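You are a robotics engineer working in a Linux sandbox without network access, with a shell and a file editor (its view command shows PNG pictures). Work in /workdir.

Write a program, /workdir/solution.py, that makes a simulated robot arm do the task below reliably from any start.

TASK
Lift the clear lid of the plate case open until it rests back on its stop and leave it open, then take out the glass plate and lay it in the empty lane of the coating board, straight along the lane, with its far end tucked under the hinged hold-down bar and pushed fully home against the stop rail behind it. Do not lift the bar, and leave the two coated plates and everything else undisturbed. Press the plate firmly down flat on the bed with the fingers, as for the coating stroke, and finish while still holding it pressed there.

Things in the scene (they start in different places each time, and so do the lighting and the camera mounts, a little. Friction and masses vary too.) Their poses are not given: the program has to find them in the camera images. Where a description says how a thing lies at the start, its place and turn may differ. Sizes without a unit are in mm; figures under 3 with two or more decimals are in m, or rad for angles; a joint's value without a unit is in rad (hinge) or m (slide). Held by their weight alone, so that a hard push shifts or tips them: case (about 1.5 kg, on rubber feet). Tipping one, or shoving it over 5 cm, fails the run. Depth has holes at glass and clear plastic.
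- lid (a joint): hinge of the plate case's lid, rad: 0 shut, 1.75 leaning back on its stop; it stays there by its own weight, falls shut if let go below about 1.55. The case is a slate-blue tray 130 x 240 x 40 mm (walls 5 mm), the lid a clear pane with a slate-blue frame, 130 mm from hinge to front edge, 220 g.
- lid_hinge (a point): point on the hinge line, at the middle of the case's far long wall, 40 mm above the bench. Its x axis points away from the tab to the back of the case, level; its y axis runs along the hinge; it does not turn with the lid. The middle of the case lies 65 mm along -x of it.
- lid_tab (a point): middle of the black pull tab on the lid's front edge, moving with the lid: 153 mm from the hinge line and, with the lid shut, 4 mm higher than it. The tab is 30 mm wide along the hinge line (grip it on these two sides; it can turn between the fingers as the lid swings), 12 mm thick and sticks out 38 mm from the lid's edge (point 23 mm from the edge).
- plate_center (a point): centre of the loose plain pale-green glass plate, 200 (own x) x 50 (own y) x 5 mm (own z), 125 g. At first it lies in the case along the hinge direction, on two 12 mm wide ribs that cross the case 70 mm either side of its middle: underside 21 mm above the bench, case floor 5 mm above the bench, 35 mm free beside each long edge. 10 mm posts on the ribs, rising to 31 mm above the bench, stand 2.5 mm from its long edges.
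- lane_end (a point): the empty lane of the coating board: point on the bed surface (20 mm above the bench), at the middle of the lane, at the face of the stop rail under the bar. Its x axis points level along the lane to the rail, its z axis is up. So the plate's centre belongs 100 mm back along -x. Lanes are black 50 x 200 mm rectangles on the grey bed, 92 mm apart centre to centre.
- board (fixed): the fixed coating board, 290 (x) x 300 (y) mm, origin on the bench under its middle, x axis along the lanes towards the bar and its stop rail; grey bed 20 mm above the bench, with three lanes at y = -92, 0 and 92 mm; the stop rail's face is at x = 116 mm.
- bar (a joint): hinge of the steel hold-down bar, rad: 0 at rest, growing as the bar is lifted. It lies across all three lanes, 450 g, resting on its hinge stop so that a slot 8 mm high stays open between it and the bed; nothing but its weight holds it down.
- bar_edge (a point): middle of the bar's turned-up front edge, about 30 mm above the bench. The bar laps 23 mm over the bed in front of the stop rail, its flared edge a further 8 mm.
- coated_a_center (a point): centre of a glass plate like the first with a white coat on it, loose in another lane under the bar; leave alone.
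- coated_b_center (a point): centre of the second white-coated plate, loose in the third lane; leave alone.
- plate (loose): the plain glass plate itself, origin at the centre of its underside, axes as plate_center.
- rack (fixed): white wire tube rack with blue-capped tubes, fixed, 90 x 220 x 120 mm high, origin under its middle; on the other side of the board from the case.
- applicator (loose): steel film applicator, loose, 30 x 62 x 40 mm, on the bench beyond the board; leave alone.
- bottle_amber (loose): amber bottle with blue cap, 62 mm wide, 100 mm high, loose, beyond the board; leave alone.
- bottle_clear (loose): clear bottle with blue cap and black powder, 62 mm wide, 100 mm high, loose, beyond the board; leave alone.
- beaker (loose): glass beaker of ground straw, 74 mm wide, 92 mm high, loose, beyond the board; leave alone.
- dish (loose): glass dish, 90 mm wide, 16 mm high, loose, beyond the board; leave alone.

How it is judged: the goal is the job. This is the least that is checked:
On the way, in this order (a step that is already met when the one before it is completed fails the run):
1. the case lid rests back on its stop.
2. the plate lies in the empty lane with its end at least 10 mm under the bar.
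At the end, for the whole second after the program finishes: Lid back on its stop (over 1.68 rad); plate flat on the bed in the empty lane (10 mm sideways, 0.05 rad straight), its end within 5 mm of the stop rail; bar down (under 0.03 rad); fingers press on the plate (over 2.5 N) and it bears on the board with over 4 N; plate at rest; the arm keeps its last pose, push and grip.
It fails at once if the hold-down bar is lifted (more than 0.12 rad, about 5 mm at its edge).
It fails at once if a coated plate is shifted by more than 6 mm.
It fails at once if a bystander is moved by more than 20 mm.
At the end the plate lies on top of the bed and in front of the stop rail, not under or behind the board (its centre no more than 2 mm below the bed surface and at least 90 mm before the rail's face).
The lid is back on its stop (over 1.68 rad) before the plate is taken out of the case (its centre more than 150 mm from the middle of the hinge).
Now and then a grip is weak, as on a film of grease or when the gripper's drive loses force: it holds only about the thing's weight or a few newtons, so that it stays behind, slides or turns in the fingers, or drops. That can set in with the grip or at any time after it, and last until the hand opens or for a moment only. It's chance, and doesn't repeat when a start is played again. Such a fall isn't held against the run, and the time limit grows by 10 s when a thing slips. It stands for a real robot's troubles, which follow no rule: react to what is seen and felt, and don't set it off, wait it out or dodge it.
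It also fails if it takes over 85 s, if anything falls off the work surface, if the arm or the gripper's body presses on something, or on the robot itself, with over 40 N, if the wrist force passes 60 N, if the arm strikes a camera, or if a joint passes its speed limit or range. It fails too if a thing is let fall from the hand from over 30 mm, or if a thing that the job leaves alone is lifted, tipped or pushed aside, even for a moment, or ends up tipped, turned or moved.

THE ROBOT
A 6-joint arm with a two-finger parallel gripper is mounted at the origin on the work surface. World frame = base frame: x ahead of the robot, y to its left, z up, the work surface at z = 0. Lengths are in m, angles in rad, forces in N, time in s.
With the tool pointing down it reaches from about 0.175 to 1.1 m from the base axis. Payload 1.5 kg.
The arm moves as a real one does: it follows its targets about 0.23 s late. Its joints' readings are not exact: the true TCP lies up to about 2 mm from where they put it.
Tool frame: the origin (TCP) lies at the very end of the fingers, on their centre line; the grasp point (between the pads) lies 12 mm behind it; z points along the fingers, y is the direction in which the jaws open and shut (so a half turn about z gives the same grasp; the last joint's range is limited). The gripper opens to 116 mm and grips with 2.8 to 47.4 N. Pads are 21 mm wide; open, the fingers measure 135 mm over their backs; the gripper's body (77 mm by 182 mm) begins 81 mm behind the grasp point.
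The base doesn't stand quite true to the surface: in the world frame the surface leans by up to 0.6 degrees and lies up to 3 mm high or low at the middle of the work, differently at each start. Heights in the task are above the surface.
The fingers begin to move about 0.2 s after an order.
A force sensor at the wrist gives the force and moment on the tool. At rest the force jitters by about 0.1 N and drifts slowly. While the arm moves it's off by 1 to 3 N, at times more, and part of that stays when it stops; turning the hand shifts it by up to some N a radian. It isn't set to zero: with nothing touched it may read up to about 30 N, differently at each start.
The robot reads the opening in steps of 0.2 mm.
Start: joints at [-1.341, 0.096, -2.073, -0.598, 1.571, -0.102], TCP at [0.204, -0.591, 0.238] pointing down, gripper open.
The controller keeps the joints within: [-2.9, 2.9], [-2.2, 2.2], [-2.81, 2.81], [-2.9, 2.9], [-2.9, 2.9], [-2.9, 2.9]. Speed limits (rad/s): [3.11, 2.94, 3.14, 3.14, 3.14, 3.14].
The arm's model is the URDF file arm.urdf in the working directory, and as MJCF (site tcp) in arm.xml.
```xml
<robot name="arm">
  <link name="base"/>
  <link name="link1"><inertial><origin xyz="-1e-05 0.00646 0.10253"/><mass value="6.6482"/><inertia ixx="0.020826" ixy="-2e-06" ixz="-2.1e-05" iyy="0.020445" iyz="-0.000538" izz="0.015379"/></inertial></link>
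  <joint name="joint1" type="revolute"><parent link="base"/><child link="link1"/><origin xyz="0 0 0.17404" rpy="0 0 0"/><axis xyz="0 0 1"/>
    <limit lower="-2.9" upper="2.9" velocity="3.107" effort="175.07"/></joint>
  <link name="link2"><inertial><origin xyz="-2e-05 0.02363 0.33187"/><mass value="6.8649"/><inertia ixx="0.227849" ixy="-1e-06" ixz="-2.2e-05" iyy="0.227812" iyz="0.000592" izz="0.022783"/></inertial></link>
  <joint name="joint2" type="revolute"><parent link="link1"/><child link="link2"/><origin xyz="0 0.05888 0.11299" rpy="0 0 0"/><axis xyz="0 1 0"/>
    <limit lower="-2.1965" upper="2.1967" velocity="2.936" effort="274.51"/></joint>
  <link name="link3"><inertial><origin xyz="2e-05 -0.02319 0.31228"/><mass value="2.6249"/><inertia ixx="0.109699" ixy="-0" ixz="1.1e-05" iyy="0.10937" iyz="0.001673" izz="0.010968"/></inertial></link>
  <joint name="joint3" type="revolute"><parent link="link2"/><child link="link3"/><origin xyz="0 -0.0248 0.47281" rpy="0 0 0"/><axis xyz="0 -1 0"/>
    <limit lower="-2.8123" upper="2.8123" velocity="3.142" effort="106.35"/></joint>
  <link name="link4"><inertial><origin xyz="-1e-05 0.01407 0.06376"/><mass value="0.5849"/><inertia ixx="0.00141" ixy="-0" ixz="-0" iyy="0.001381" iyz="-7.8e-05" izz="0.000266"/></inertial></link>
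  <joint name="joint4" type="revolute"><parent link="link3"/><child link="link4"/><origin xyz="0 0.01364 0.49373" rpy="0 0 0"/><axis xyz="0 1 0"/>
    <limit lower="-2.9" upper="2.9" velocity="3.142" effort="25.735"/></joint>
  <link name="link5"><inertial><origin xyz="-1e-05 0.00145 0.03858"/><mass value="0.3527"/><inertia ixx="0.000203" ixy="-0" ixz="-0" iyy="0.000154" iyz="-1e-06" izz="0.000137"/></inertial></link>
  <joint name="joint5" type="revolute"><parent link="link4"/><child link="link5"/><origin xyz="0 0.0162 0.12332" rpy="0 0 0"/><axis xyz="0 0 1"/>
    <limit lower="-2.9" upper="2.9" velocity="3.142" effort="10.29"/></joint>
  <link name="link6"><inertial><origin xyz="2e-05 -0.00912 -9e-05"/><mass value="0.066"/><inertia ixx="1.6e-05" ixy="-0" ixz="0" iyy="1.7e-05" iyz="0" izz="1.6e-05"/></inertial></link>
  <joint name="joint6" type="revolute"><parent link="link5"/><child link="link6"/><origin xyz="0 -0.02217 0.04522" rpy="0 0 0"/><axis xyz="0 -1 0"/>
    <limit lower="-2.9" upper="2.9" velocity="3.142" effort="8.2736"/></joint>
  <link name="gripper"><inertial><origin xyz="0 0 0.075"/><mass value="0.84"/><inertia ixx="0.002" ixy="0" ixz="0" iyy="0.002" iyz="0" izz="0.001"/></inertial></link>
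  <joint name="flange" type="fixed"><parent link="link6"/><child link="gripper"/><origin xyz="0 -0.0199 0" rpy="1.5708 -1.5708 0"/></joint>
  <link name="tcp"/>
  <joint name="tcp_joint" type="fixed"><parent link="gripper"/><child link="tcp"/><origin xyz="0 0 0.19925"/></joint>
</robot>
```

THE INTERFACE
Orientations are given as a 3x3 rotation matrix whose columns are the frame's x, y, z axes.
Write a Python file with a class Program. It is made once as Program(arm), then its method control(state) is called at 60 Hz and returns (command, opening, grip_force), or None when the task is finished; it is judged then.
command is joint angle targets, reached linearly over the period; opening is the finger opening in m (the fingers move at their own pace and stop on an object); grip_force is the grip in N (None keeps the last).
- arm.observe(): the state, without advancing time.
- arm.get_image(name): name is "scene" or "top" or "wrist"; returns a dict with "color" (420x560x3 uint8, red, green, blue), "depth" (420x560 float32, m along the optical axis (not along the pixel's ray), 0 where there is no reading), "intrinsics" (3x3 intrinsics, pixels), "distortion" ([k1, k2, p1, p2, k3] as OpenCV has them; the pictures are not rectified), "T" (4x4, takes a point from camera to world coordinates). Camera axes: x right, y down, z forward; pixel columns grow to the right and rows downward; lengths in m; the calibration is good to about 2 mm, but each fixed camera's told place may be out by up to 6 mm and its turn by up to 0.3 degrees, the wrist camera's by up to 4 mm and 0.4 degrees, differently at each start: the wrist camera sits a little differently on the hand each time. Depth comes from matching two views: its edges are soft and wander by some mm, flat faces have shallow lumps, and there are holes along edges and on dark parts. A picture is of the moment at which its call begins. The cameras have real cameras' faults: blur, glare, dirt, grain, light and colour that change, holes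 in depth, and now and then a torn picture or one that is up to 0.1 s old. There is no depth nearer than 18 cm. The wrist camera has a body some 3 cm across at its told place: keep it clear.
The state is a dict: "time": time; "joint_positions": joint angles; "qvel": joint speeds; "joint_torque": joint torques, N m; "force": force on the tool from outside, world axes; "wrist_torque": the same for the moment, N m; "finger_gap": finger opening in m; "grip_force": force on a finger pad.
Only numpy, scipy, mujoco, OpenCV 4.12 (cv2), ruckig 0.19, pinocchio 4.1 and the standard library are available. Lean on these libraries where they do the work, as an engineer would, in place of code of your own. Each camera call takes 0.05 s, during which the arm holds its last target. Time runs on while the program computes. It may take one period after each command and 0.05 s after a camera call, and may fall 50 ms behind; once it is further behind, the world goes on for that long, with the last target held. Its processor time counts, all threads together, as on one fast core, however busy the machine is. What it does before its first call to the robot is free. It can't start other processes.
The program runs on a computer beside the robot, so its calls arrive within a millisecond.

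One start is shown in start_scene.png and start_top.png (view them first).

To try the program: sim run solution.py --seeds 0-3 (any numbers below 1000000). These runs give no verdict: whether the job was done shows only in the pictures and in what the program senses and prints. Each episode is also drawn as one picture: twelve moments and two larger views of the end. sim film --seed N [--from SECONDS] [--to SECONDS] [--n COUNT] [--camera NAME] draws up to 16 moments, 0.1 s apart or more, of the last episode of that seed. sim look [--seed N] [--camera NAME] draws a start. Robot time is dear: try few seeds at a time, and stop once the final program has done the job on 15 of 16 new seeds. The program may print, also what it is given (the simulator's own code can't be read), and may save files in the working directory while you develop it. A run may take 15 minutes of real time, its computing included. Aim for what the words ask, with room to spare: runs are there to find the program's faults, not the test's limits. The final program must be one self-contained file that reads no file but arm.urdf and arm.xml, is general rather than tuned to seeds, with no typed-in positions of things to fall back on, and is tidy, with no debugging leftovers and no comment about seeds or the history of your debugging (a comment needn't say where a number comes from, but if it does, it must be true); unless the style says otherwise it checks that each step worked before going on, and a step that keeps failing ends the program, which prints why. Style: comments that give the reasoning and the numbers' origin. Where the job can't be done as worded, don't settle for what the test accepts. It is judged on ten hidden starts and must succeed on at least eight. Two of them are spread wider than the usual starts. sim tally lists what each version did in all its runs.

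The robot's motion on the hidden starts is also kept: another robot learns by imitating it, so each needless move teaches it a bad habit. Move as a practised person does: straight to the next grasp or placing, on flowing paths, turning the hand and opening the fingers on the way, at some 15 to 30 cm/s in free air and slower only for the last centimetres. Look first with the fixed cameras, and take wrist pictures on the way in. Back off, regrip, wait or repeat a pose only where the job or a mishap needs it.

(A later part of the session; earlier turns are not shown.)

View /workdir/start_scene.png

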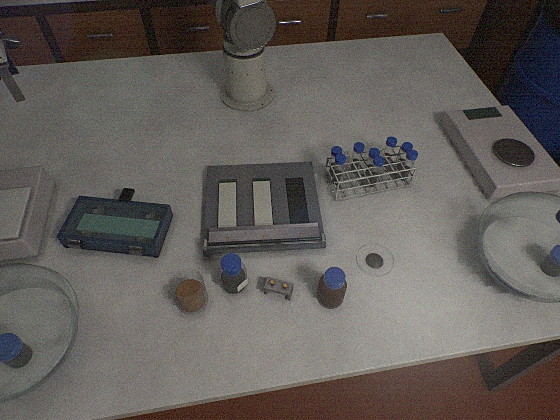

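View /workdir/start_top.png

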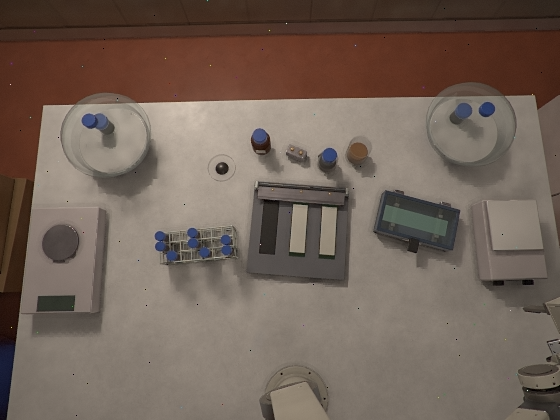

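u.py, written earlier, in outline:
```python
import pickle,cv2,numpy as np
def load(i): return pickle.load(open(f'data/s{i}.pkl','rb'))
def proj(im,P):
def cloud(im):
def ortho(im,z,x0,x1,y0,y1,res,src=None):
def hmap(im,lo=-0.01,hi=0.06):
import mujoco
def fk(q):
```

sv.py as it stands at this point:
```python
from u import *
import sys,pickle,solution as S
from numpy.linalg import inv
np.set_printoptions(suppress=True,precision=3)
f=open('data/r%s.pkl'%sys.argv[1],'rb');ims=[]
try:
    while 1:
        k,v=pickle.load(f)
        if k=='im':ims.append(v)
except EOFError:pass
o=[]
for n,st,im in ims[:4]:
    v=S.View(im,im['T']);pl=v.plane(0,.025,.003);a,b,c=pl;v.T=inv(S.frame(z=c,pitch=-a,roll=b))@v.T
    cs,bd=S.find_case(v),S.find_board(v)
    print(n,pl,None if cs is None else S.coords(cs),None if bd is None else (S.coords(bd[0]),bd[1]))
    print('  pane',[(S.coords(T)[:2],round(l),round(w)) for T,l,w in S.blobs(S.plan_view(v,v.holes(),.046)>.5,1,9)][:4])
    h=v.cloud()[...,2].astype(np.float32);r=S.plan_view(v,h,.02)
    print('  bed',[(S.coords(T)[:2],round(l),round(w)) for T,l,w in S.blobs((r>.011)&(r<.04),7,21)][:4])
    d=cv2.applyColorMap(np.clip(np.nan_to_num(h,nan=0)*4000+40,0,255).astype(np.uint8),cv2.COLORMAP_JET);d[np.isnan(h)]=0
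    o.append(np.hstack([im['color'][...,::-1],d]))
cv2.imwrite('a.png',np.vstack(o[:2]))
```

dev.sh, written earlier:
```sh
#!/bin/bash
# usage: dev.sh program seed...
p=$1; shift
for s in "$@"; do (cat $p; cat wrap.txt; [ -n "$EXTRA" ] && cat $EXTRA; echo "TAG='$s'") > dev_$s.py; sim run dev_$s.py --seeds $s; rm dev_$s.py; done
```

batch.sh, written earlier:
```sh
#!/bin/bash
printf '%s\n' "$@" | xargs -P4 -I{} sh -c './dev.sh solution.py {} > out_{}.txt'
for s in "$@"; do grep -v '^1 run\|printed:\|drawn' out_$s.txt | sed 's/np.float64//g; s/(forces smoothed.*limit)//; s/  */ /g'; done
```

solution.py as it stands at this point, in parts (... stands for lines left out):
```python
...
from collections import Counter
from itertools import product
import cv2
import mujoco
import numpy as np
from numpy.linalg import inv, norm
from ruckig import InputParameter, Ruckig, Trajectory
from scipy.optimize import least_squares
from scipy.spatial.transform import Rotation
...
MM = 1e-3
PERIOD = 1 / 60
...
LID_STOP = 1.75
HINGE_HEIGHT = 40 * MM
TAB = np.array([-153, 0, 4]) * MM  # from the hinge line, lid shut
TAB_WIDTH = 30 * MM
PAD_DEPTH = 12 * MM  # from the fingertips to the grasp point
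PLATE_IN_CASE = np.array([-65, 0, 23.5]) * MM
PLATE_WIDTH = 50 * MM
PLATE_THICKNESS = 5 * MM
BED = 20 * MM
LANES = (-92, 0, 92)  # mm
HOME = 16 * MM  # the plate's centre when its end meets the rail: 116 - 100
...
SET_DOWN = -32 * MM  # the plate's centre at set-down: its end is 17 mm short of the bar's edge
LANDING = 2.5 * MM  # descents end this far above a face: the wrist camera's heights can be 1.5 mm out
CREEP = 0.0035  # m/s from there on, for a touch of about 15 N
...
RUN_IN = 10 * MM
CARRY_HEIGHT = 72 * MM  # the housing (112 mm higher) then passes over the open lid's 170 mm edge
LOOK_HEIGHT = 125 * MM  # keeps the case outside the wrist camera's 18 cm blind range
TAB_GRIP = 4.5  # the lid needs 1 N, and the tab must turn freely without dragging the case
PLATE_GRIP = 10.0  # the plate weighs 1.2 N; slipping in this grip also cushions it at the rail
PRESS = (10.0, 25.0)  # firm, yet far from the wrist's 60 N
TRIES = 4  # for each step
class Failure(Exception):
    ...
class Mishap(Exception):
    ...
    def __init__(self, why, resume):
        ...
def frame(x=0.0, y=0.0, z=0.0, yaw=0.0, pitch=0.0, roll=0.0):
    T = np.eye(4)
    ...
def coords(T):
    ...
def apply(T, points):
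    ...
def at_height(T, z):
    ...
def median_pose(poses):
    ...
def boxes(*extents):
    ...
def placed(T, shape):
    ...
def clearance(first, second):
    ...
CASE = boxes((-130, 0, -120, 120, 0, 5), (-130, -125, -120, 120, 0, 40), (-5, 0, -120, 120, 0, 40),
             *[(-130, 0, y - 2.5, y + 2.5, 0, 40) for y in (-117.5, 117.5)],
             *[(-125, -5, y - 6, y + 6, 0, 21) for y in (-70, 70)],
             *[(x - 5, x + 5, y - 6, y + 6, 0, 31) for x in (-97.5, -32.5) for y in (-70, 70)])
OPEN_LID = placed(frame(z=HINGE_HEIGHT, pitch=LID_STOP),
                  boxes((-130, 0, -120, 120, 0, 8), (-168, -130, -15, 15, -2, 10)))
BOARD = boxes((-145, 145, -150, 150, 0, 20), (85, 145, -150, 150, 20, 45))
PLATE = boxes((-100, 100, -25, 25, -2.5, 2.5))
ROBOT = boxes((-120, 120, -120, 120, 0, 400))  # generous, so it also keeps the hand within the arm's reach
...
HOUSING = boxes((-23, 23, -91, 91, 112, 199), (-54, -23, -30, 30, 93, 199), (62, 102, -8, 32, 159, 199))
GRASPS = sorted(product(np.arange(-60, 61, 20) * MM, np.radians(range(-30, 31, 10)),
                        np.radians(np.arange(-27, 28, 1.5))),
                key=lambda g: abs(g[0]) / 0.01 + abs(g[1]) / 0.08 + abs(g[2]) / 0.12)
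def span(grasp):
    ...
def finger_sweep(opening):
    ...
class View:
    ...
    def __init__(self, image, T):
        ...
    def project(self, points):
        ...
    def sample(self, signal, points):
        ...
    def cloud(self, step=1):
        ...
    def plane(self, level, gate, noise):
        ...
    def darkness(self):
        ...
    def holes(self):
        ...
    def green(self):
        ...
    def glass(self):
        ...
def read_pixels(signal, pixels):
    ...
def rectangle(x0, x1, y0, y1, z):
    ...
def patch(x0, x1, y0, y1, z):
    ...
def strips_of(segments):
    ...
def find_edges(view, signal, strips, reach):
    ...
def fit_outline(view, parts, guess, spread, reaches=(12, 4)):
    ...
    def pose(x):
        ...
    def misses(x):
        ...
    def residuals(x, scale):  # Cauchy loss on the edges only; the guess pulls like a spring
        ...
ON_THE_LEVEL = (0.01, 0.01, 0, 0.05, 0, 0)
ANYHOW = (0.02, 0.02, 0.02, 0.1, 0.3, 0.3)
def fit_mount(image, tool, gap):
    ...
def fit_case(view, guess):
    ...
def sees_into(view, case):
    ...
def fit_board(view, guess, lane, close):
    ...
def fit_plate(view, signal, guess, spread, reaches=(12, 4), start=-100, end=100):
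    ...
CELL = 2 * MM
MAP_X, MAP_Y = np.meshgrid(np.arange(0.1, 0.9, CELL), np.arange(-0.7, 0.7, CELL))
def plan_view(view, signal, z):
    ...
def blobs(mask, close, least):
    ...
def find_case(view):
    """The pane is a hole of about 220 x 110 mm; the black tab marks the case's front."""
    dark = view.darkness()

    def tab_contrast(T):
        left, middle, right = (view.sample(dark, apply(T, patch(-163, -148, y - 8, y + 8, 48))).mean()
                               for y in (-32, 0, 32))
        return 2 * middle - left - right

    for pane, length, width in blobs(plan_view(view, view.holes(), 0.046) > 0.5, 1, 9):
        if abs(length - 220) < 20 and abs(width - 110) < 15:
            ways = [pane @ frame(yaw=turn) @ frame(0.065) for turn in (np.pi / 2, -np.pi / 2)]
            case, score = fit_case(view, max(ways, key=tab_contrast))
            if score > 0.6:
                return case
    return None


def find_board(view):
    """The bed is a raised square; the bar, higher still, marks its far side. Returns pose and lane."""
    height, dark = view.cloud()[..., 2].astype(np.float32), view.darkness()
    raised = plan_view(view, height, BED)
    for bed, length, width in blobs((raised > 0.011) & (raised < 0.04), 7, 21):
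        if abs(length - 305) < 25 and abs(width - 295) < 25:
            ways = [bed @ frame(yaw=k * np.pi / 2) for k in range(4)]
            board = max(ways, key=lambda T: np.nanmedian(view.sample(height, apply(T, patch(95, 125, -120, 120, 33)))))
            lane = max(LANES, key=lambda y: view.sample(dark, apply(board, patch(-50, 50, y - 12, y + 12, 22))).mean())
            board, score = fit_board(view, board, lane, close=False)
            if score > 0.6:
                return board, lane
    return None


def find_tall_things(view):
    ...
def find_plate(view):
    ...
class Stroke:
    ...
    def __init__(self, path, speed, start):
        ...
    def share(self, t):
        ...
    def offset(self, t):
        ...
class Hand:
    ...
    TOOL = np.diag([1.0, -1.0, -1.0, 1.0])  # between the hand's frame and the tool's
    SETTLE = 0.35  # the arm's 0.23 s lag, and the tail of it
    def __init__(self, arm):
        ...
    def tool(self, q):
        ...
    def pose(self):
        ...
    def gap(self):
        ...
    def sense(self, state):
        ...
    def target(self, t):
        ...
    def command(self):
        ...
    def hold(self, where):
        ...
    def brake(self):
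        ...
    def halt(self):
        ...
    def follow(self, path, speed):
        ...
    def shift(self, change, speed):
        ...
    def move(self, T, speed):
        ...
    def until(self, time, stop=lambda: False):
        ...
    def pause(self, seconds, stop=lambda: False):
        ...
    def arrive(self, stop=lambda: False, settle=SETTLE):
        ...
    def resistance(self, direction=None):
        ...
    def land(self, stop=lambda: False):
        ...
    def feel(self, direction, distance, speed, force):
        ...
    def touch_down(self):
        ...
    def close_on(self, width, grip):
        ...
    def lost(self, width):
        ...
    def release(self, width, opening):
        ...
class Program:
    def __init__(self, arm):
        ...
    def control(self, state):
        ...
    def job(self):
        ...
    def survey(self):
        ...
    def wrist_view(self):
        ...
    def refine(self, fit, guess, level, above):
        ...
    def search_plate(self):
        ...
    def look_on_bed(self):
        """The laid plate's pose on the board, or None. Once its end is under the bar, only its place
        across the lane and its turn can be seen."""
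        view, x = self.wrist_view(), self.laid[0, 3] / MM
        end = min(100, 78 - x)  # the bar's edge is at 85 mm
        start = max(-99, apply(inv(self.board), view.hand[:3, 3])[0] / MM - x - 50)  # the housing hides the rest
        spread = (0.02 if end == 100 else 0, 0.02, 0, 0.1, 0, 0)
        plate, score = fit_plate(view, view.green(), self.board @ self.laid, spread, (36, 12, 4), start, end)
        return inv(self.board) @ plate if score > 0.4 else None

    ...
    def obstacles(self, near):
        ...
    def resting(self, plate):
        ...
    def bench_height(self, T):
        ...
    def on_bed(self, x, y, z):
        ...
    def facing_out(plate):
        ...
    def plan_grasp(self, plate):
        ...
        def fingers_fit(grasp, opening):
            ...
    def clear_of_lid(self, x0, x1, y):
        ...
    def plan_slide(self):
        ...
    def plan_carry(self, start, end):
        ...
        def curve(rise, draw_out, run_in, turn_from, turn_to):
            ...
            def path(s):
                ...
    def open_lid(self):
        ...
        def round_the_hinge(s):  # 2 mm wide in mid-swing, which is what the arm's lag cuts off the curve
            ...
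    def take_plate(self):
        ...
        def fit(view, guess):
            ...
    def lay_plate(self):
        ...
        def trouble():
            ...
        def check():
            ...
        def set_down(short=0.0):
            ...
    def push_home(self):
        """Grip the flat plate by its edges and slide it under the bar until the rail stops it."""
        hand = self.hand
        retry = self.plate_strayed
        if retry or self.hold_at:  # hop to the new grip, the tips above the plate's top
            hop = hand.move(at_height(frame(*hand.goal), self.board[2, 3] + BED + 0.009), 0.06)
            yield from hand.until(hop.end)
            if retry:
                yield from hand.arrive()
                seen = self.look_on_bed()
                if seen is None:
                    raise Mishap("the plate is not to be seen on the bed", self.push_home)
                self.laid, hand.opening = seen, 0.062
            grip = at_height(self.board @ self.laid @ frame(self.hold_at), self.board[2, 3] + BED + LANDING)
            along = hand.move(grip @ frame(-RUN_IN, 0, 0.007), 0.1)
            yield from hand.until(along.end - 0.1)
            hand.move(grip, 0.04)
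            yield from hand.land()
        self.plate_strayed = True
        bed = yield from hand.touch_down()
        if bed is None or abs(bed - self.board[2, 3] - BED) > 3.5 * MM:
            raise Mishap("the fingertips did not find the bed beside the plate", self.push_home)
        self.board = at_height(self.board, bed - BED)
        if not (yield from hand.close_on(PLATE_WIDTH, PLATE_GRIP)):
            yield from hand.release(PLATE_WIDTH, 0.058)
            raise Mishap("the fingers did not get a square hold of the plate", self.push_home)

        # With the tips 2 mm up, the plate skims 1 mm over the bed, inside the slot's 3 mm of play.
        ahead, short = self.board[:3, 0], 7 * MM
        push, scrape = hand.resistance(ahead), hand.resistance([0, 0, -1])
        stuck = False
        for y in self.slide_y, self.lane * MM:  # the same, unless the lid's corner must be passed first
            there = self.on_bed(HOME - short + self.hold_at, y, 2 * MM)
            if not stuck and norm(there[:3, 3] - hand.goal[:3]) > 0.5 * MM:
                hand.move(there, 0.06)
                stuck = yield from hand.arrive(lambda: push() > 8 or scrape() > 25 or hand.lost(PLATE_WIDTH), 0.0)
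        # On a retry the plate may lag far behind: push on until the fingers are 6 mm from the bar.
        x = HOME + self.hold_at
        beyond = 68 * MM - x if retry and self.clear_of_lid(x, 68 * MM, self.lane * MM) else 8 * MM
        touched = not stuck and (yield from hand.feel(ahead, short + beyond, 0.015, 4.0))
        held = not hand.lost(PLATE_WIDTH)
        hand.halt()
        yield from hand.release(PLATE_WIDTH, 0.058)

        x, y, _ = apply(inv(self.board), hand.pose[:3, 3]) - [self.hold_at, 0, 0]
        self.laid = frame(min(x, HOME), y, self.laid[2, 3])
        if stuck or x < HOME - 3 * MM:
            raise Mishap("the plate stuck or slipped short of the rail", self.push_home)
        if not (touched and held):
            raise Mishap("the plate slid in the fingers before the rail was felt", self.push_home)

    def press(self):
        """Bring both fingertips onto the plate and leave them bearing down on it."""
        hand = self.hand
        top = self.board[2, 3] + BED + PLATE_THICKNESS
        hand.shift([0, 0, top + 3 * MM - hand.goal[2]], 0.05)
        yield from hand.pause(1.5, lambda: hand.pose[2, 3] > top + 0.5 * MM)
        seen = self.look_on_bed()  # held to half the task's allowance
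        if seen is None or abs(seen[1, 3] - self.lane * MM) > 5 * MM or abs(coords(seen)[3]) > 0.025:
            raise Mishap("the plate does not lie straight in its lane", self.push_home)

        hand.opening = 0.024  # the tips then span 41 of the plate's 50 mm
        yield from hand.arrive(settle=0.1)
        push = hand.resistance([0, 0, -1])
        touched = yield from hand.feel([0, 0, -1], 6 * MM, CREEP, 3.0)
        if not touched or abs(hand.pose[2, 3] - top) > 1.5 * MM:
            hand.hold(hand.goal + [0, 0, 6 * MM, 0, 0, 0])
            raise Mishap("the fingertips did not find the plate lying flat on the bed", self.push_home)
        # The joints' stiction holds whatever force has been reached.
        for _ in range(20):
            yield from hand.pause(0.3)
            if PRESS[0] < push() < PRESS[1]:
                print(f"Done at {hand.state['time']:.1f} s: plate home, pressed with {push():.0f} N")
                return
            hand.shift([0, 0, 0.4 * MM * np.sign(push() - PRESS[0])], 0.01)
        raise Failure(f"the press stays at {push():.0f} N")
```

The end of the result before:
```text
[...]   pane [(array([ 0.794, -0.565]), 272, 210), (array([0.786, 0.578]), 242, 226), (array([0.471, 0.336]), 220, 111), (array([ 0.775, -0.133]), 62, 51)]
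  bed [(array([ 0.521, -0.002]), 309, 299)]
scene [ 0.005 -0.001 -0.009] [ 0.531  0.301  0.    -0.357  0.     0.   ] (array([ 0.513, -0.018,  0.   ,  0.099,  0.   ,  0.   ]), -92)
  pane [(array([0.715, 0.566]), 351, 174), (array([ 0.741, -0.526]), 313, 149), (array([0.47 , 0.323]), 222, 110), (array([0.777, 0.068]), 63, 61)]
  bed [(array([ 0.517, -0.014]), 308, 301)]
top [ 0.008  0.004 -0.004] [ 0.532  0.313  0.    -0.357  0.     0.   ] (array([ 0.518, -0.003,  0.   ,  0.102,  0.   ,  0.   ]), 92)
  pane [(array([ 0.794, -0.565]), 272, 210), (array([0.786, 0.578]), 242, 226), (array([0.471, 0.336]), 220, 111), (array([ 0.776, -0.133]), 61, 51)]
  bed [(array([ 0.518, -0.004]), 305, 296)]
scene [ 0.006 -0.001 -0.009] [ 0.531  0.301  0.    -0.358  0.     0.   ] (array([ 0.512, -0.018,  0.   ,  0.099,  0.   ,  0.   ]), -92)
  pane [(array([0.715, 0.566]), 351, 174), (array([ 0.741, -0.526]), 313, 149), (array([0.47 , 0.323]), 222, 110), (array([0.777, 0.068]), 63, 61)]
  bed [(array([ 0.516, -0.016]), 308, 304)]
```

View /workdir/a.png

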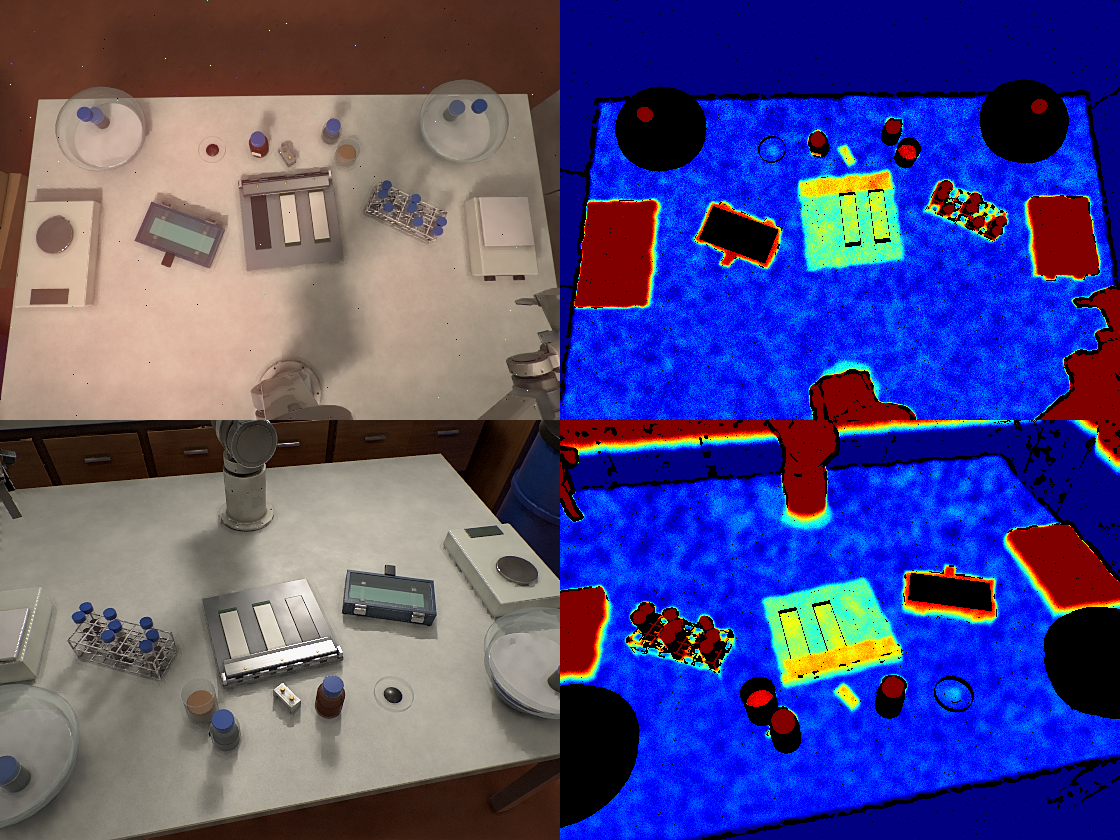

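```bash
cd /workdir && cat > cues.py <<'E'
from u import *
import sys,pickle,solution as S,glob
from numpy.linalg import inv
np.set_printoptions(suppress=True,precision=2,linewidth=200)
def sets():
    for i in range(32):
        d=load(i)
        for k in 0,1: yield i,[d['top'][k],d['scene'][k]]
    f=open('data/r103.pkl','rb');ims=[]
    try:
        while 1:
            k,v=pickle.load(f)
            if k=='im':ims.append(v[2])
    except EOFError:pass
    yield 103,ims[:2]
    yield 103,ims[2:4]
if __name__=='__main__':
  out=[]
  for i,ims in sets():
    row=[];lane=None
    for im in ims:
        v=S.View(im,im['T']);a,b,c=v.plane(0,.025,.003);v.T=inv(S.frame(z=c,pitch=-a,roll=b))@v.T
        B,l=S.find_board(v);lane=l if lane is None else lane;k=S.LANES.index(lane)
        h=v.cloud()[...,2].astype(np.float32);dark=v.darkness()
        f=lambda sig,x0,x1,y0,y1,z:np.nanmean(v.sample(sig,S.apply(B,S.patch(x0,x1,y0,y1,z))))
        D=np.array([f(dark,-50,50,y-12,y+12,22) for y in S.LANES])
        H=-np.array([f(h,-60,60,y-14,y+14,22) for y in S.LANES])*1e3
        G=-np.array([f(v.holes(),-90,-66,y-18,y+18,24) for y in S.LANES])
        m=lambda x:x[k]-np.delete(x,k).max()
        row+=[m(D),m(H),m(G),S.fit_board(v,B,lane,False)[1]]
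    out.append(row)
  out=np.array(out);print(np.percentile(out,[0,3,10,50,100],axis=0));print(out[-2:])
E
python3 cues.py
```

```text
[[ 0.48  1.48  0.41  0.99 -0.1   2.75  0.07  1.  ]
 [ 0.51  1.65  0.42  1.    0.29  3.17  0.14  1.  ]
 [ 0.6   2.68  0.44  1.    0.45  3.59  0.26  1.  ]
 [ 0.74  4.01  0.46  1.    0.77  4.63  0.4   1.  ]
 [ 0.89  6.59  0.49  1.    0.97  7.15  0.49  1.  ]]
[[ 0.68  3.03  0.46  1.   -0.1   4.27  0.43  1.  ]
 [ 0.68  4.32  0.46  1.   -0.1   3.53  0.42  1.  ]]
```

```bash
cd /workdir && python3 - <<'E'
s=open('solution.py').read()
def r(a,b):
    global s
    assert s.count(a)==1,a
    s=s.replace(a,b)
r('''    height, dark = view.cloud()[..., 2].astype(np.float32), view.darkness()
    raised = plan_view(view, height, BED)
''','''    height, dark, holes = view.cloud()[..., 2].astype(np.float32), view.darkness(), view.holes()

    def emptiness(lane):
        """An empty lane is darker and lower than a coated plate, and lacks the hole of its bare glass
        end. Glare can whiten it, so all three count, each over its usual difference in sample pictures."""
        middle, end = apply(lane, patch(-60, 60, -14, 14, 22)), apply(lane, patch(-90, -66, -18, 18, 24))
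        return (view.sample(dark, middle).mean() / 0.75 - np.nanmean(view.sample(height, middle)) / (4.3 * MM)
                - view.sample(holes, end).mean() / 0.43)

    raised = plan_view(view, height, BED)
''')
r('''            lane = max(LANES, key=lambda y: view.sample(dark, apply(board, patch(-50, 50, y - 12, y + 12, 22))).mean())
''','''            lane = max(LANES, key=lambda y: emptiness(board @ frame(y=y * MM)))
''')
r('''        """The laid plate's pose on the board, or None. Once its end is under the bar, only its place
        across the lane and its turn can be seen."""''','''        """The laid plate's pose on the board. Once its end is under the bar, only its place across
        the lane and its turn can be seen. This close there is no depth, and glare may hide the
        plate's colour: then the pose that the fingers last gave it stands, and touch must confirm it."""''')
r("        return inv(self.board) @ plate if score > 0.4 else None","        return inv(self.board) @ plate if score > 0.4 else self.laid")
r('''                seen = self.look_on_bed()
                if seen is None:
                    raise Mishap("the plate is not to be seen on the bed", self.push_home)
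                self.laid, hand.opening = seen, 0.062
''','''                self.laid, hand.opening = self.look_on_bed(), 0.062
''')
r("        if seen is None or abs(seen[1, 3] - self.lane","        if abs(seen[1, 3] - self.lane")
open('solution.py','w').write(s)
E
python3 sv.py 103 | grep -v '^ '; python3 cues.py
cat > gl.py <<'E'
from u import *
import sys,solution as S,glob,re
o=[]
for f in sorted(glob.glob('data/r*.pkl')):
    tag=f[6:-4]
    try: L,ims,keep=run(tag)
    except Exception: continue
    w=[i for i in ims if i[0]=='wrist']
    if len(w)<10: continue
    im=w[-2][2];v=S.View(im,np.eye(4));c=im['color'][...,::-1].copy();cv2.putText(c,tag,(5,40),0,1.4,(0,0,255),2)
    o.append(cv2.resize(np.hstack([c,cv2.cvtColor((v.green()*255).astype(np.uint8),8)[:,180:400]]),None,fx=.4,fy=.4))
while len(o)%5:o.append(o[0]*0)
cv2.imwrite('a.png',np.vstack([np.hstack(o[i:i+5]) for i in range(0,len(o),5)]))
E
python3 gl.py
```

View /workdir/a.png

```text
top [ 0.008  0.004 -0.004] [ 0.532  0.313  0.    -0.357  0.     0.   ] (array([ 0.518, -0.003,  0.   ,  0.102,  0.   ,  0.   ]), 92)
scene [ 0.005 -0.001 -0.009] [ 0.531  0.301  0.    -0.357  0.     0.   ] (array([ 0.514, -0.017,  0.   ,  0.107,  0.   ,  0.   ]), 92)
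top [ 0.008  0.004 -0.004] [ 0.532  0.313  0.    -0.357  0.     0.   ] (array([ 0.518, -0.003,  0.   ,  0.102,  0.   ,  0.   ]), 92)
scene [ 0.006 -0.001 -0.009] [ 0.531  0.301  0.    -0.358  0.     0.   ] (array([ 0.514, -0.017,  0.   ,  0.107,  0.   ,  0.   ]), 92)
[[ 0.48  1.48  0.41  0.99 -0.09  2.75  0.07  1.  ]
 [ 0.51  1.65  0.42  1.    0.29  3.17  0.14  1.  ]
 [ 0.6   2.68  0.44  1.    0.45  3.59  0.26  1.  ]
 [ 0.74  4.01  0.46  1.    0.77  4.63  0.4   1.  ]
 [ 0.89  6.59  0.49  1.    0.97  7.15  0.49  1.  ]]
[[ 0.68  3.03  0.46  1.   -0.09  4.48  0.43  1.  ]
 [ 0.68  4.32  0.46  1.   -0.09  3.4   0.42  1.  ]]
```

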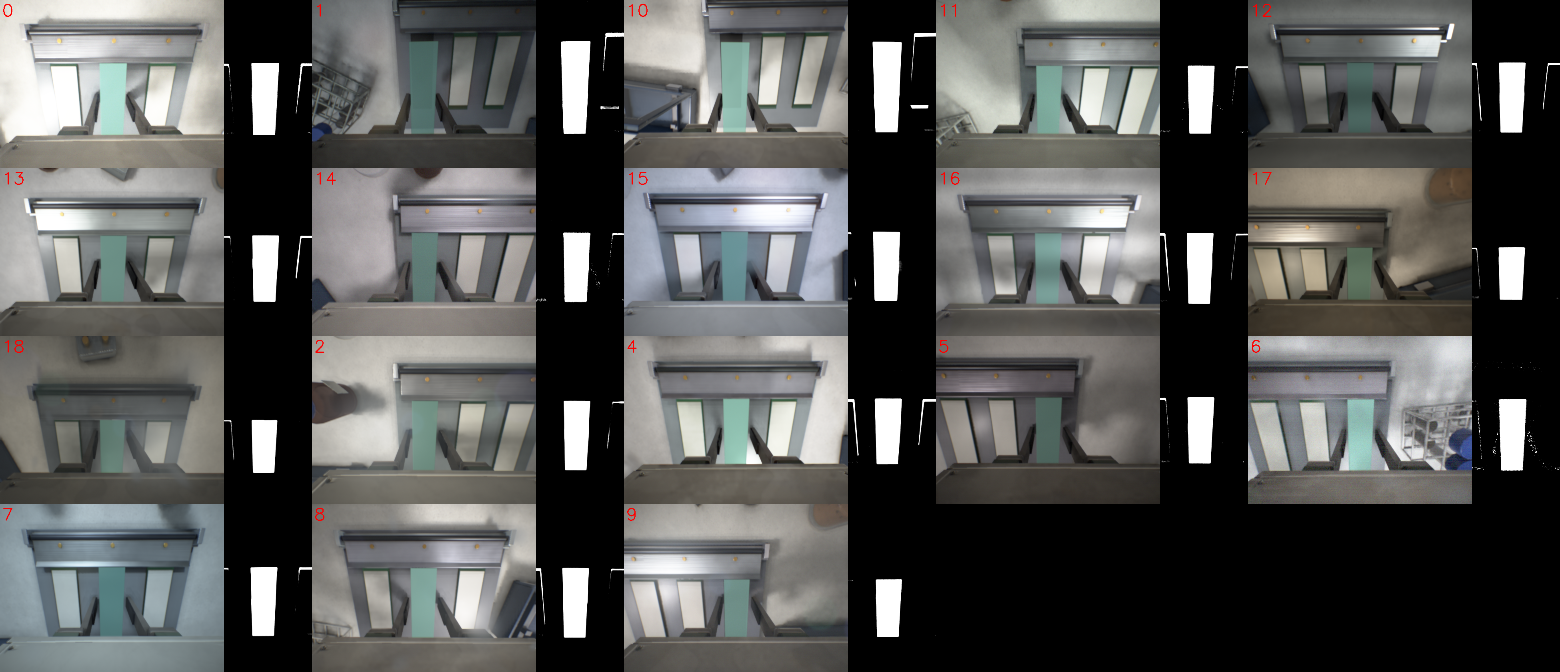

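```bash
cd /workdir && ./batch.sh 103; sim film --seed 103 --from 11 --to 19 --n 12 --camera scene
```

```text
seed 103: ran (22.63 s, 0.17 s of it while the program computed)
 peaks : {'wrist_N': 19.93, 'joint_speed': 0.49}
 4.47 refine [-0.6 1.4 -0.6 4.9 0. 0. ] [((1.0), (-0.7)), ((1.0), (-0.7)), ((1.0), (-0.6))] z=102
 grasp [ 0. -0.8 -5.9 0. 0. -130.9] 0.07 plate [ 470. 331. 23. 1219. 0. 0.]
 10.43 refine [-6.8 1.4 -0.1 11.4 0. 0. ] [((1.0), (22.7)), ((1.0), (22.7)), ((1.0), (22.8))] z=108
 grasp [ 0. -0.8 -5.9 0. 0. -130.9] 0.07 plate [ 467. 325. 23. 1230. 0. 0.]
 14.65 refine [-0.5 -1.2 0.3 5.7 0. 0. ] [((1.0), (-0.4)), ((1.0), (-0.3)), ((1.0), (-0.3))] z=64
 15.67 laid; held [ 1.9 0.1 6. 0.2 -0. 130.9]
 bed error 0.5
 19.27 home: hand-hold_at [16.3 0.2 1.1]
 on bed [16. 0.4 2.1]
 Done at 21.2 s: plate home, pressed with 11 N
 press height [15.7 0.2 4.8] mount score 1.0
picture: /workdir/pics/part_1_103.png
```

View /workdir/pics/part_1_103.png

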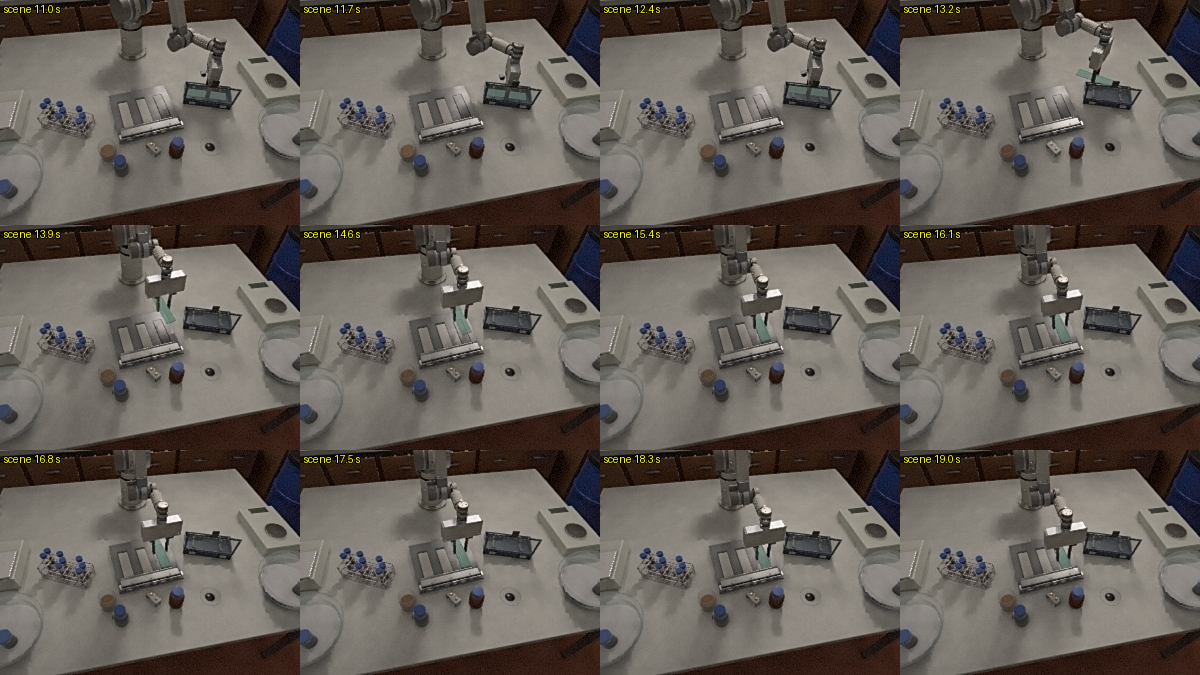

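```bash
cd /workdir && (cat solution.py; cat <<'E'

_B=Program
class Program(_B):
    def survey(s):
        import inspect
        n=[0];g=s.arm.get_image
        class A:
            observe=s.arm.observe
            def get_image(_,k): n[0]+=1;return g(k)
        s.arm=A()
        super().survey()
        pl=s.facing_out(s.case@frame(*PLATE_IN_CASE,yaw=np.pi/2));gr,o=s.plan_grasp(pl);s.held=inv(gr);y,h=s.plan_slide()
        s.plan_carry(coords(at_height(pl@gr,.072)),coords(s.on_bed(SET_DOWN-.014,y,.052)))
        raise Failure('OK images %d mount %.2f lane %d slide %.3f %.2f case %s board %s tall %d'%(n[0],s.mount_score,s.lane,y,h,coords(s.case)[[0,1,3]].round(2),coords(s.board)[[0,1,3]].round(2),len(s.tall_things)))
E
) > surv.py; for r in 200-207 208-215 216-223 224-231; do sim run surv.py --seeds $r > o_$r.txt & done; wait; cat o_2*.txt | grep -i 'stopped\|error\|Trace'; rm o_2*.txt
```

```text
seed 200: stopped at 0.10 s: the program stopped with an error, or used up its computing time (0.1 s)
    Traceback (most recent call last):
    TypeError: make.<locals>.<lambda>() takes 0 positional arguments but 1 was given
seed 201: stopped at 0.10 s: the program stopped with an error, or used up its computing time (0.1 s)
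    Traceback (most recent call last):
    TypeError: make.<locals>.<lambda>() takes 0 positional arguments but 1 was given
seed 202: stopped at 0.10 s: the program stopped with an error, or used up its computing time (0.1 s)
    Traceback (most recent call last):
    TypeError: make.<locals>.<lambda>() takes 0 positional arguments but 1 was given
seed 203: stopped at 0.10 s: the program stopped with an error, or used up its computing time (0.1 s)
    Traceback (most recent call last):
    TypeError: make.<locals>.<lambda>() takes 0 positional arguments but 1 was given
seed 204: stopped at 0.10 s: the program stopped with an error, or used up its computing time (0.1 s)
    Traceback (most recent call last):
    TypeError: make.<locals>.<lambda>() takes 0 positional arguments but 1 was given
seed 205: stopped at 0.10 s: the program stopped with an error, or used up its computing time (0.1 s)
    Traceback (most recent call last):
    TypeError: make.<locals>.<lambda>() takes 0 positional arguments but 1 was given
seed 206: stopped at 0.10 s: the program stopped with an error, or used up its computing time (0.1 s)
    Traceback (most recent call last):
    TypeError: make.<locals>.<lambda>() takes 0 positional arguments but 1 was given
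seed 207: stopped at 0.10 s: the program stopped with an error, or used up its computing time (0.1 s)
    Traceback (most recent call last):
    TypeError: make.<locals>.<lambda>() takes 0 positional arguments but 1 was given
seed 208: stopped at 0.10 s: the program stopped with an error, or used up its computing time (0.1 s)
    Traceback (most recent call last):
    TypeError: make.<locals>.<lambda>() takes 0 positional arguments but 1 was given
seed 209: stopped at 0.10 s: the program stopped with an error, or used up its computing time (0.1 s)
    Traceback (most recent call last):
    TypeError: make.<locals>.<lambda>() takes 0 positional arguments but 1 was given
seed 210: stopped at 0.10 s: the program stopped with an error, or used up its computing time (0.1 s)
    Traceback (most recent call last):
    TypeError: make.<locals>.<lambda>() takes 0 positional arguments but 1 was given
seed 211: stopped at 0.10 s: the program stopped with an error, or used up its computing time (0.1 s)
    Traceback (most recent call last):
    TypeError: make.<locals>.<lambda>() takes 0 positional arguments but 1 was given
seed 212: stopped at 0.10 s: the program stopped with an error, or used up its computing time (0.1 s)
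    Traceback (most recent call last):
    TypeError: make.<locals>.<lambda>() takes 0 positional arguments but 1 was given
seed 213: stopped at 0.10 s: the program stopped with an error, or used up its computing time (0.1 s)
    Traceback (most recent call last):
    TypeError: make.<locals>.<lambda>() takes 0 positional arguments but 1 was given
seed 214: stopped at 0.10 s: the program stopped with an error, or used up its computing time (0.1 s)
    Traceback (most recent call last):
    TypeError: make.<locals>.<lambda>() takes 0 positional arguments but 1 was given
seed 215: stopped at 0.10 s: the program stopped with an error, or used up its computing time (0.1 s)
    Traceback (most recent call last):
    TypeError: make.<locals>.<lambda>() takes 0 positional arguments but 1 was given
seed 216: stopped at 0.10 s: the program stopped with an error, or used up its computing time (0.1 s)
    Traceback (most recent call last):
    TypeError: make.<locals>.<lambda>() takes 0 positional arguments but 1 was given
seed 217: stopped at 0.10 s: the program stopped with an error, or used up its computing time (0.1 s)
    Traceback (most recent call last):
    TypeError: make.<locals>.<lambda>() takes 0 positional arguments but 1 was given
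seed 218: stopped at 0.10 s: the program stopped with an error, or used up its computing time (0.1 s)
    Traceback (most recent call last):
    TypeError: make.<locals>.<lambda>() takes 0 positional arguments but 1 was given
seed 219: stopped at 0.10 s: the program stopped with an error, or used up its computing time (0.1 s)
    Traceback (most recent call last):
    TypeError: make.<locals>.<lambda>() takes 0 positional arguments but 1 was given
seed 220: stopped at 0.10 s: the program stopped with an error, or used up its computing time (0.1 s)
    Traceback (most recent call last):
    TypeError: make.<locals>.<lambda>() takes 0 positional arguments but 1 was given
seed 221: stopped at 0.10 s: the program stopped with an error, or used up its computing time (0.1 s)
    Traceback (most recent call last):
    TypeError: make.<locals>.<lambda>() takes 0 positional arguments but 1 was given
seed 222: stopped at 0.10 s: the program stopped with an error, or used up its computing time (0.1 s)
    Traceback (most recent call last):
    TypeError: make.<locals>.<lambda>() takes 0 positional arguments but 1 was given
    Stopped at 0.0 s: the fixed cameras do not show the case and the board with an empty lane
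seed 224: stopped at 0.10 s: the program stopped with an error, or used up its computing time (0.1 s)
    Traceback (most recent call last):
    TypeError: make.<locals>.<lambda>() takes 0 positional arguments but 1 was given
seed 225: stopped at 0.10 s: the program stopped with an error, or used up its computing time (0.1 s)
    Traceback (most recent call last):
    TypeError: make.<locals>.<lambda>() takes 0 positional arguments but 1 was given
seed 226: stopped at 0.10 s: the program stopped with an error, or used up its computing time (0.1 s)
    Traceback (most recent call last):
    TypeError: make.<locals>.<lambda>() takes 0 positional arguments but 1 was given
seed 227: stopped at 0.10 s: the program stopped with an error, or used up its computing time (0.1 s)
    Traceback (most recent call last):
    TypeError: make.<locals>.<lambda>() takes 0 positional arguments but 1 was given
seed 228: stopped at 0.10 s: the program stopped with an error, or used up its computing time (0.1 s)
    Traceback (most recent call last):
    TypeError: make.<locals>.<lambda>() takes 0 positional arguments but 1 was given
seed 229: stopped at 0.10 s: the program stopped with an error, or used up its computing time (0.1 s)
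    Traceback (most recent call last):
    TypeError: make.<locals>.<lambda>() takes 0 positional arguments but 1 was given
seed 230: stopped at 0.10 s: the program stopped with an error, or used up its computing time (0.1 s)
    Traceback (most recent call last):
    TypeError: make.<locals>.<lambda>() takes 0 positional arguments but 1 was given
seed 231: stopped at 0.10 s: the program stopped with an error, or used up its computing time (0.1 s)
    Traceback (most recent call last):
    TypeError: make.<locals>.<lambda>() takes 0 positional arguments but 1 was given
```

```bash
cd /workdir && ./dev.sh solution.py 223; python3 sv.py 223
```

View /workdir/a.png

```text
seed 223: ran (2.19 s, 0.34 s of it while the program computed)
  peaks (forces smoothed over 0.04 s; joint_speed as a share of its limit): {'wrist_N': 0.04, 'joint_speed': 0.0}
  printed:
    Stopped at 0.0 s: the fixed cameras do not show the case and the board with an empty lane
1 run
top [0.011 0.003 0.001] [ 0.394  0.397  0.    -2.799  0.     0.   ] (array([ 0.558,  0.003,  0.   , -0.054,  0.   ,  0.   ]), 92)
  pane [(array([ 0.793, -0.567]), 268, 212), (array([0.789, 0.576]), 246, 220), (array([0.455, 0.419]), 220, 112), (array([0.871, 0.065]), 62, 55)]
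  bed [(array([0.558, 0.003]), 310, 294), (array([0.763, 0.034]), 62, 44)]
scene [ 0.005  0.    -0.002] [0.524 0.435 0.    0.341 0.    0.   ] (array([ 0.563, -0.003,  0.   , -0.057,  0.   ,  0.   ]), 92)
  pane [(array([0.727, 0.566]), 338, 167), (array([ 0.749, -0.529]), 305, 169), (array([0.463, 0.413]), 220, 111), (array([ 0.756, -0.237]), 78, 45)]
  bed [(array([ 0.563, -0.003]), 307, 300)]
top [0.011 0.003 0.001] [ 0.394  0.397  0.    -2.799  0.     0.   ] (array([ 0.558,  0.003,  0.   , -0.054,  0.   ,  0.   ]), 92)
  pane [(array([ 0.793, -0.567]), 268, 212), (array([0.789, 0.577]), 244, 220), (array([0.455, 0.419]), 220, 112), (array([0.871, 0.065]), 62, 55)]
  bed [(array([0.559, 0.003]), 309, 299)]
scene [ 0.005  0.    -0.002] [0.524 0.435 0.    0.341 0.    0.   ] (array([ 0.563, -0.003,  0.   , -0.056,  0.   ,  0.   ]), 92)
  pane [(array([0.727, 0.567]), 338, 168), (array([ 0.749, -0.529]), 305, 169), (array([0.463, 0.413]), 220, 111), (array([ 0.756, -0.237]), 78, 45)]
  bed [(array([ 0.562, -0.003]), 305, 304)]
```

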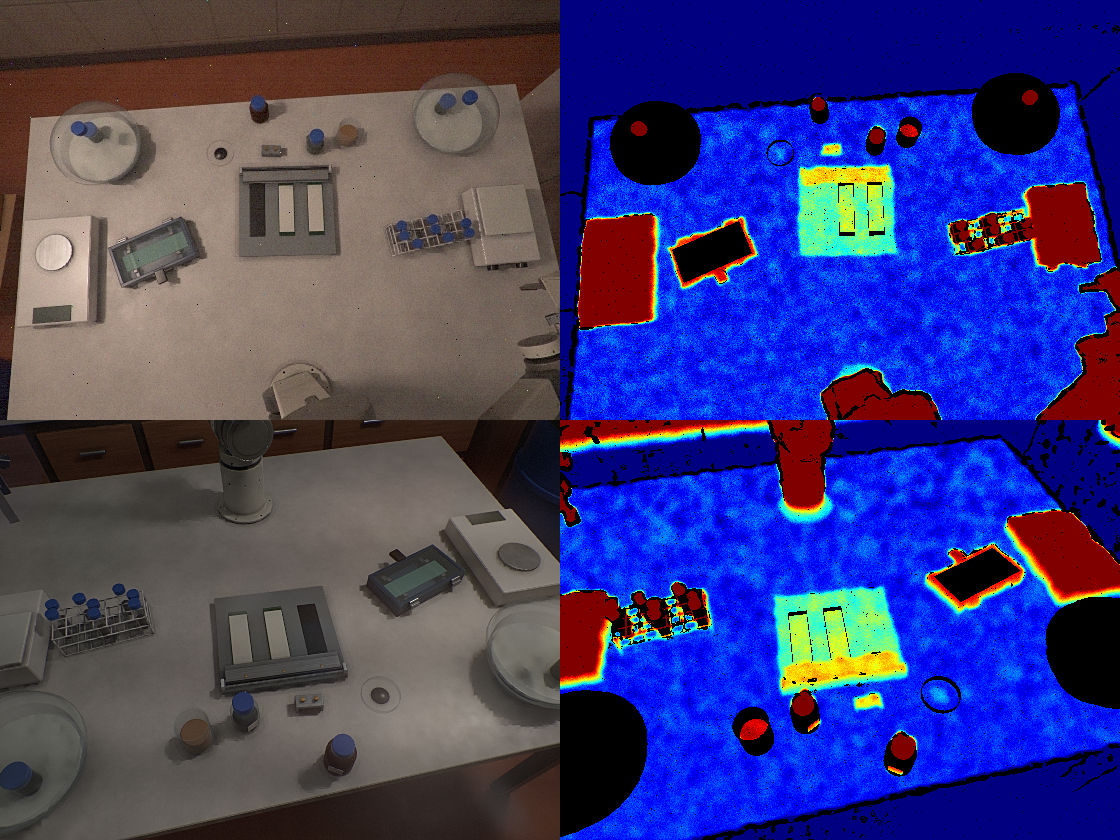

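```bash
cd /workdir && python3 - <<'E'
s=open('solution.py').read()
def r(a,b):
    global s
    assert s.count(a)==1,a
    s=s.replace(a,b)
r('''    """The pane is a hole of about 220 x 110 mm; the black tab marks the case's front."""
    dark = view.darkness()

    def tab_contrast(T):
        left, middle, right = (view.sample(dark, apply(T, patch(-163, -148, y - 8, y + 8, 48))).mean()
                               for y in (-32, 0, 32))
''','''    """The pane is a hole of about 220 x 110 mm. The tab marks the case's front: glare can whiten
    it, so it is told by standing above the bench beside it, or by the holes that dark parts leave."""
    height = np.nan_to_num(view.cloud()[..., 2], nan=HINGE_HEIGHT).astype(np.float32)

    def tab_relief(T):
        left, middle, right = (view.sample(height, apply(T, patch(-163, -148, y - 8, y + 8, 48))).mean()
                               for y in (-36, 0, 36))
''')
r("key=tab_contrast","key=tab_relief")
open('solution.py','w').write(s)
E
cat > cues2.py <<'E'
from cues import *
def more():
    yield from sets()
    f=open('data/r223.pkl','rb');ims=[]
    try:
        while 1:
            k,v=pickle.load(f)
            if k=='im':ims.append(v[2])
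    except EOFError:pass
    yield 223,ims[:2]
out=[]
for i,ims in more():
    row=[]
    for im in ims:
        v=S.View(im,im['T']);a,b,c=v.plane(0,.025,.003);v.T=inv(S.frame(z=c,pitch=-a,roll=b))@v.T
        C=S.find_case(v);h=np.nan_to_num(v.cloud()[...,2],nan=.04).astype(np.float32)
        def rel(T):
            l,m,r=(v.sample(h,S.apply(T,S.patch(-163,-148,y-8,y+8,48))).mean() for y in(-36,0,36));return (2*m-l-r)*500
        raised=S.plan_view(v,v.cloud()[...,2].astype(np.float32),.02)
        bed=next(S.blobs((raised>.011)&(raised<.04),7,21));pane=[b for b in S.blobs(S.plan_view(v,v.holes(),.046)>.5,1,9) if abs(b[1]-220)<20 and abs(b[2]-110)<15][0]
        B,l=S.find_board(v);hh=v.cloud()[...,2].astype(np.float32)
        w=[np.nanmedian(v.sample(hh,S.apply(B@S.frame(yaw=k*np.pi/2),S.patch(95,125,-120,120,33))))*1e3 for k in range(4)]
        row+=[S.coords(C)[3],rel(C),rel(C@S.frame(-.13,yaw=np.pi)),bed[1],bed[2],pane[1],pane[2],w[0]-max(w[1:])]
    out.append(row)
out=np.array(out);print(np.percentile(out,[0,3,50,97,100],axis=0));print(out[-1])
E
python3 cues2.py
```

```text
Traceback (most recent call last):
  File "/workdir/cues2.py", line 20, in <module>
    bed=next(S.blobs((raised>.011)&(raised<.04),7,21));pane=[b for b in S.blobs(S.plan_view(v,v.holes(),.046)>.5,1,9) if abs(b[1]-220)<20 and abs(b[2]-110)<15][0]
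                                                            ~~~~~~~~~~~~~~~~~~~~~~~~~~~~~~~~~~~~~~~~~~~~~~~~~~~~~~~~~~~~~~~~~~~~~~~~~~~~~~~~~~~~~~~~~~~~~~~~~~~^^^
IndexError: list index out of range
```

```bash
cd /workdir && python3 - <<'E'
s=open('cues2.py').read()
s=s.replace("        raised=S.plan","        if C is None:\n            print('no case',i,len(row),[(S.coords(b[0])[:2],round(b[1]),round(b[2])) for b in S.blobs(S.plan_view(v,v.holes(),.046)>.5,1,9)][:4]);row+=[np.nan]*8;cv2.imwrite('a.png',np.hstack([im['color'][...,::-1],hmap(im)]));continue\n        raised=S.plan").replace("np.percentile","np.nanpercentile")
open('cues2.py','w').write(s)
E
python3 cues2.py
```

```text
no case 103 0 [(array([ 0.38, -0.22]), 616, 401), (array([ 0.58, -0.25]), 96, 41), (array([ 0.58, -0.35]), 46, 31), (array([ 0.52, -0.35]), 52, 35)]
Traceback (most recent call last):
  File "/workdir/cues2.py", line 23, in <module>
    B,l=S.find_board(v);hh=v.cloud()[...,2].astype(np.float32)
    ^^^
TypeError: cannot unpack non-iterable NoneType object
```

```bash
cd /workdir && sed -i '/yield 103,ims\[2:4\]/d' cues.py && python3 cues2.py
```

```text
[[ -0.48  41.98  -5.64 301.78 293.16 219.93 110.95   6.82  -0.48  37.94  -9.47 304.   296.21 219.76 109.41   5.14]
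 [ -0.44  44.06  -3.69 303.71 293.37 220.01 111.44   7.34  -0.44  39.59  -8.66 304.69 297.64 220.1  109.84   6.58]
 [ -0.05  47.7    0.19 308.94 298.39 221.82 112.46   9.12  -0.05  46.78  -1.57 308.64 301.43 222.01 111.74   8.33]
 [  0.47  50.51   2.96 313.32 302.2  224.39 113.97  11.11   0.47  51.63   4.85 313.31 307.84 224.21 116.46  10.13]
 [  0.48  50.92   4.24 315.82 304.75 225.36 114.38  11.18   0.48  52.48   9.65 314.31 309.36 225.66 120.81  11.94]]
[  0.34  44.13   0.4  309.8  294.02 219.93 111.99   8.52   0.34  49.23  -0.32 306.84 300.02 220.11 111.05   7.87]
```

```bash
cd /workdir && cat > cues3.py <<'E'
from cues import *
import time
out=[]
for i,ims in sets():
    row=[]
    for im in ims:
        v=S.View(im,im['T']);a,b,c=v.plane(0,.025,.003);v.T=inv(S.frame(z=c,pitch=-a,roll=b))@v.T
        raised=S.plan_view(v,v.cloud()[...,2].astype(np.float32),.02);m=(raised>.011)&(raised<.04)
        B,l=S.find_board(v)
        # worst case: paste a 66 x 48 mm thing against the bar's side
        P=S.apply(inv(B),np.dstack([S.MAP_X,S.MAP_Y,S.MAP_X*0]))*1e3;y=np.random.uniform(-120,120)
        m2=m|((abs(P[...,0]-178)<24)&(abs(P[...,1]-y)<33))
        for mm,k in (m2,21),(m,45),(m2,45):
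            t=time.process_time();T,L,W=next(S.blobs(mm,7,k));t=time.process_time()-t
            e=S.coords(inv(B)@T);row+=[L,W]+([np.hypot(*e[:2])*1e3,abs((e[3]+np.pi/4)%(np.pi/2)-np.pi/4)] if k==45 else [])
        row+=[t*1e3]
    out+=[row[:11],row[11:]]
print(np.percentile(out,[0,50,100],axis=0))
E
python3 cues3.py
```

```text
[[302.09 293.37 240.15 223.96   0.26   0.   250.09 230.26   0.81   0.    11.02]
 [351.1  308.55 304.   292.     4.75   0.02 309.13 294.5   11.48   0.06  12.13]
 [395.5  315.4  356.05 305.12  48.83   0.78 356.87 311.66  51.35   0.78  19.83]]
```

```bash
cd /workdir && python3 - <<'E'
s=open('solution.py').read()
def r(a,b):
    global s
    assert s.count(a)==1,a
    s=s.replace(a,b)
r('''        if abs(length - 305) < 25 and abs(width - 295) < 25:
            ways = [bed @ frame(yaw=k * np.pi / 2) for k in range(4)]
''','''        if 280 < length < 400 and abs(width - 300) < 30:
            # Blurred edges make it 305 mm long; the applicator, if close by, adds to one end.
            spare = (length - 305) * MM / 2
            ways = [bed @ frame(x, yaw=k * np.pi / 2) for x in (-spare, spare) for k in range(4)]
''')
open('solution.py','w').write(s)
E
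cat > cues3.py <<'E'
from cues import *
out=[];orig=S.blobs
for i,ims in sets():
    for im in ims:
        v=S.View(im,im['T']);a,b,c=v.plane(0,.025,.003);v.T=inv(S.frame(z=c,pitch=-a,roll=b))@v.T
        S.blobs=orig;B,l=S.find_board(v);sc=S.fit_board(v,B,l,False)[1]
        P=S.apply(inv(B),np.dstack([S.MAP_X,S.MAP_Y,S.MAP_X*0]))*1e3;y=np.random.uniform(-120,120)
        S.blobs=lambda m,a,b:orig(m|((abs(P[...,0]-178)<24)&(abs(P[...,1]-y)<33)),a,b)
        r=S.find_board(v)
        out.append([sc,S.coords(B)[3],99 if r is None else np.abs(S.coords(inv(B)@r[0])).max()*1e3+1000*(r[1]!=l)])
out=np.array(out);print(np.percentile(out,[0,50,90,95,100],axis=0),np.sort(out[:,2])[-12:])
E
python3 cues3.py
```

```text
[[ 1.   -0.14  0.  ]
 [ 1.   -0.05  0.09]
 [ 1.    0.08  0.48]
 [ 1.    0.1   0.65]
 [ 1.    0.13  1.2 ]] [0.5  0.52 0.59 0.59 0.63 0.67 0.68 0.72 0.75 0.83 0.97 1.2 ]
```

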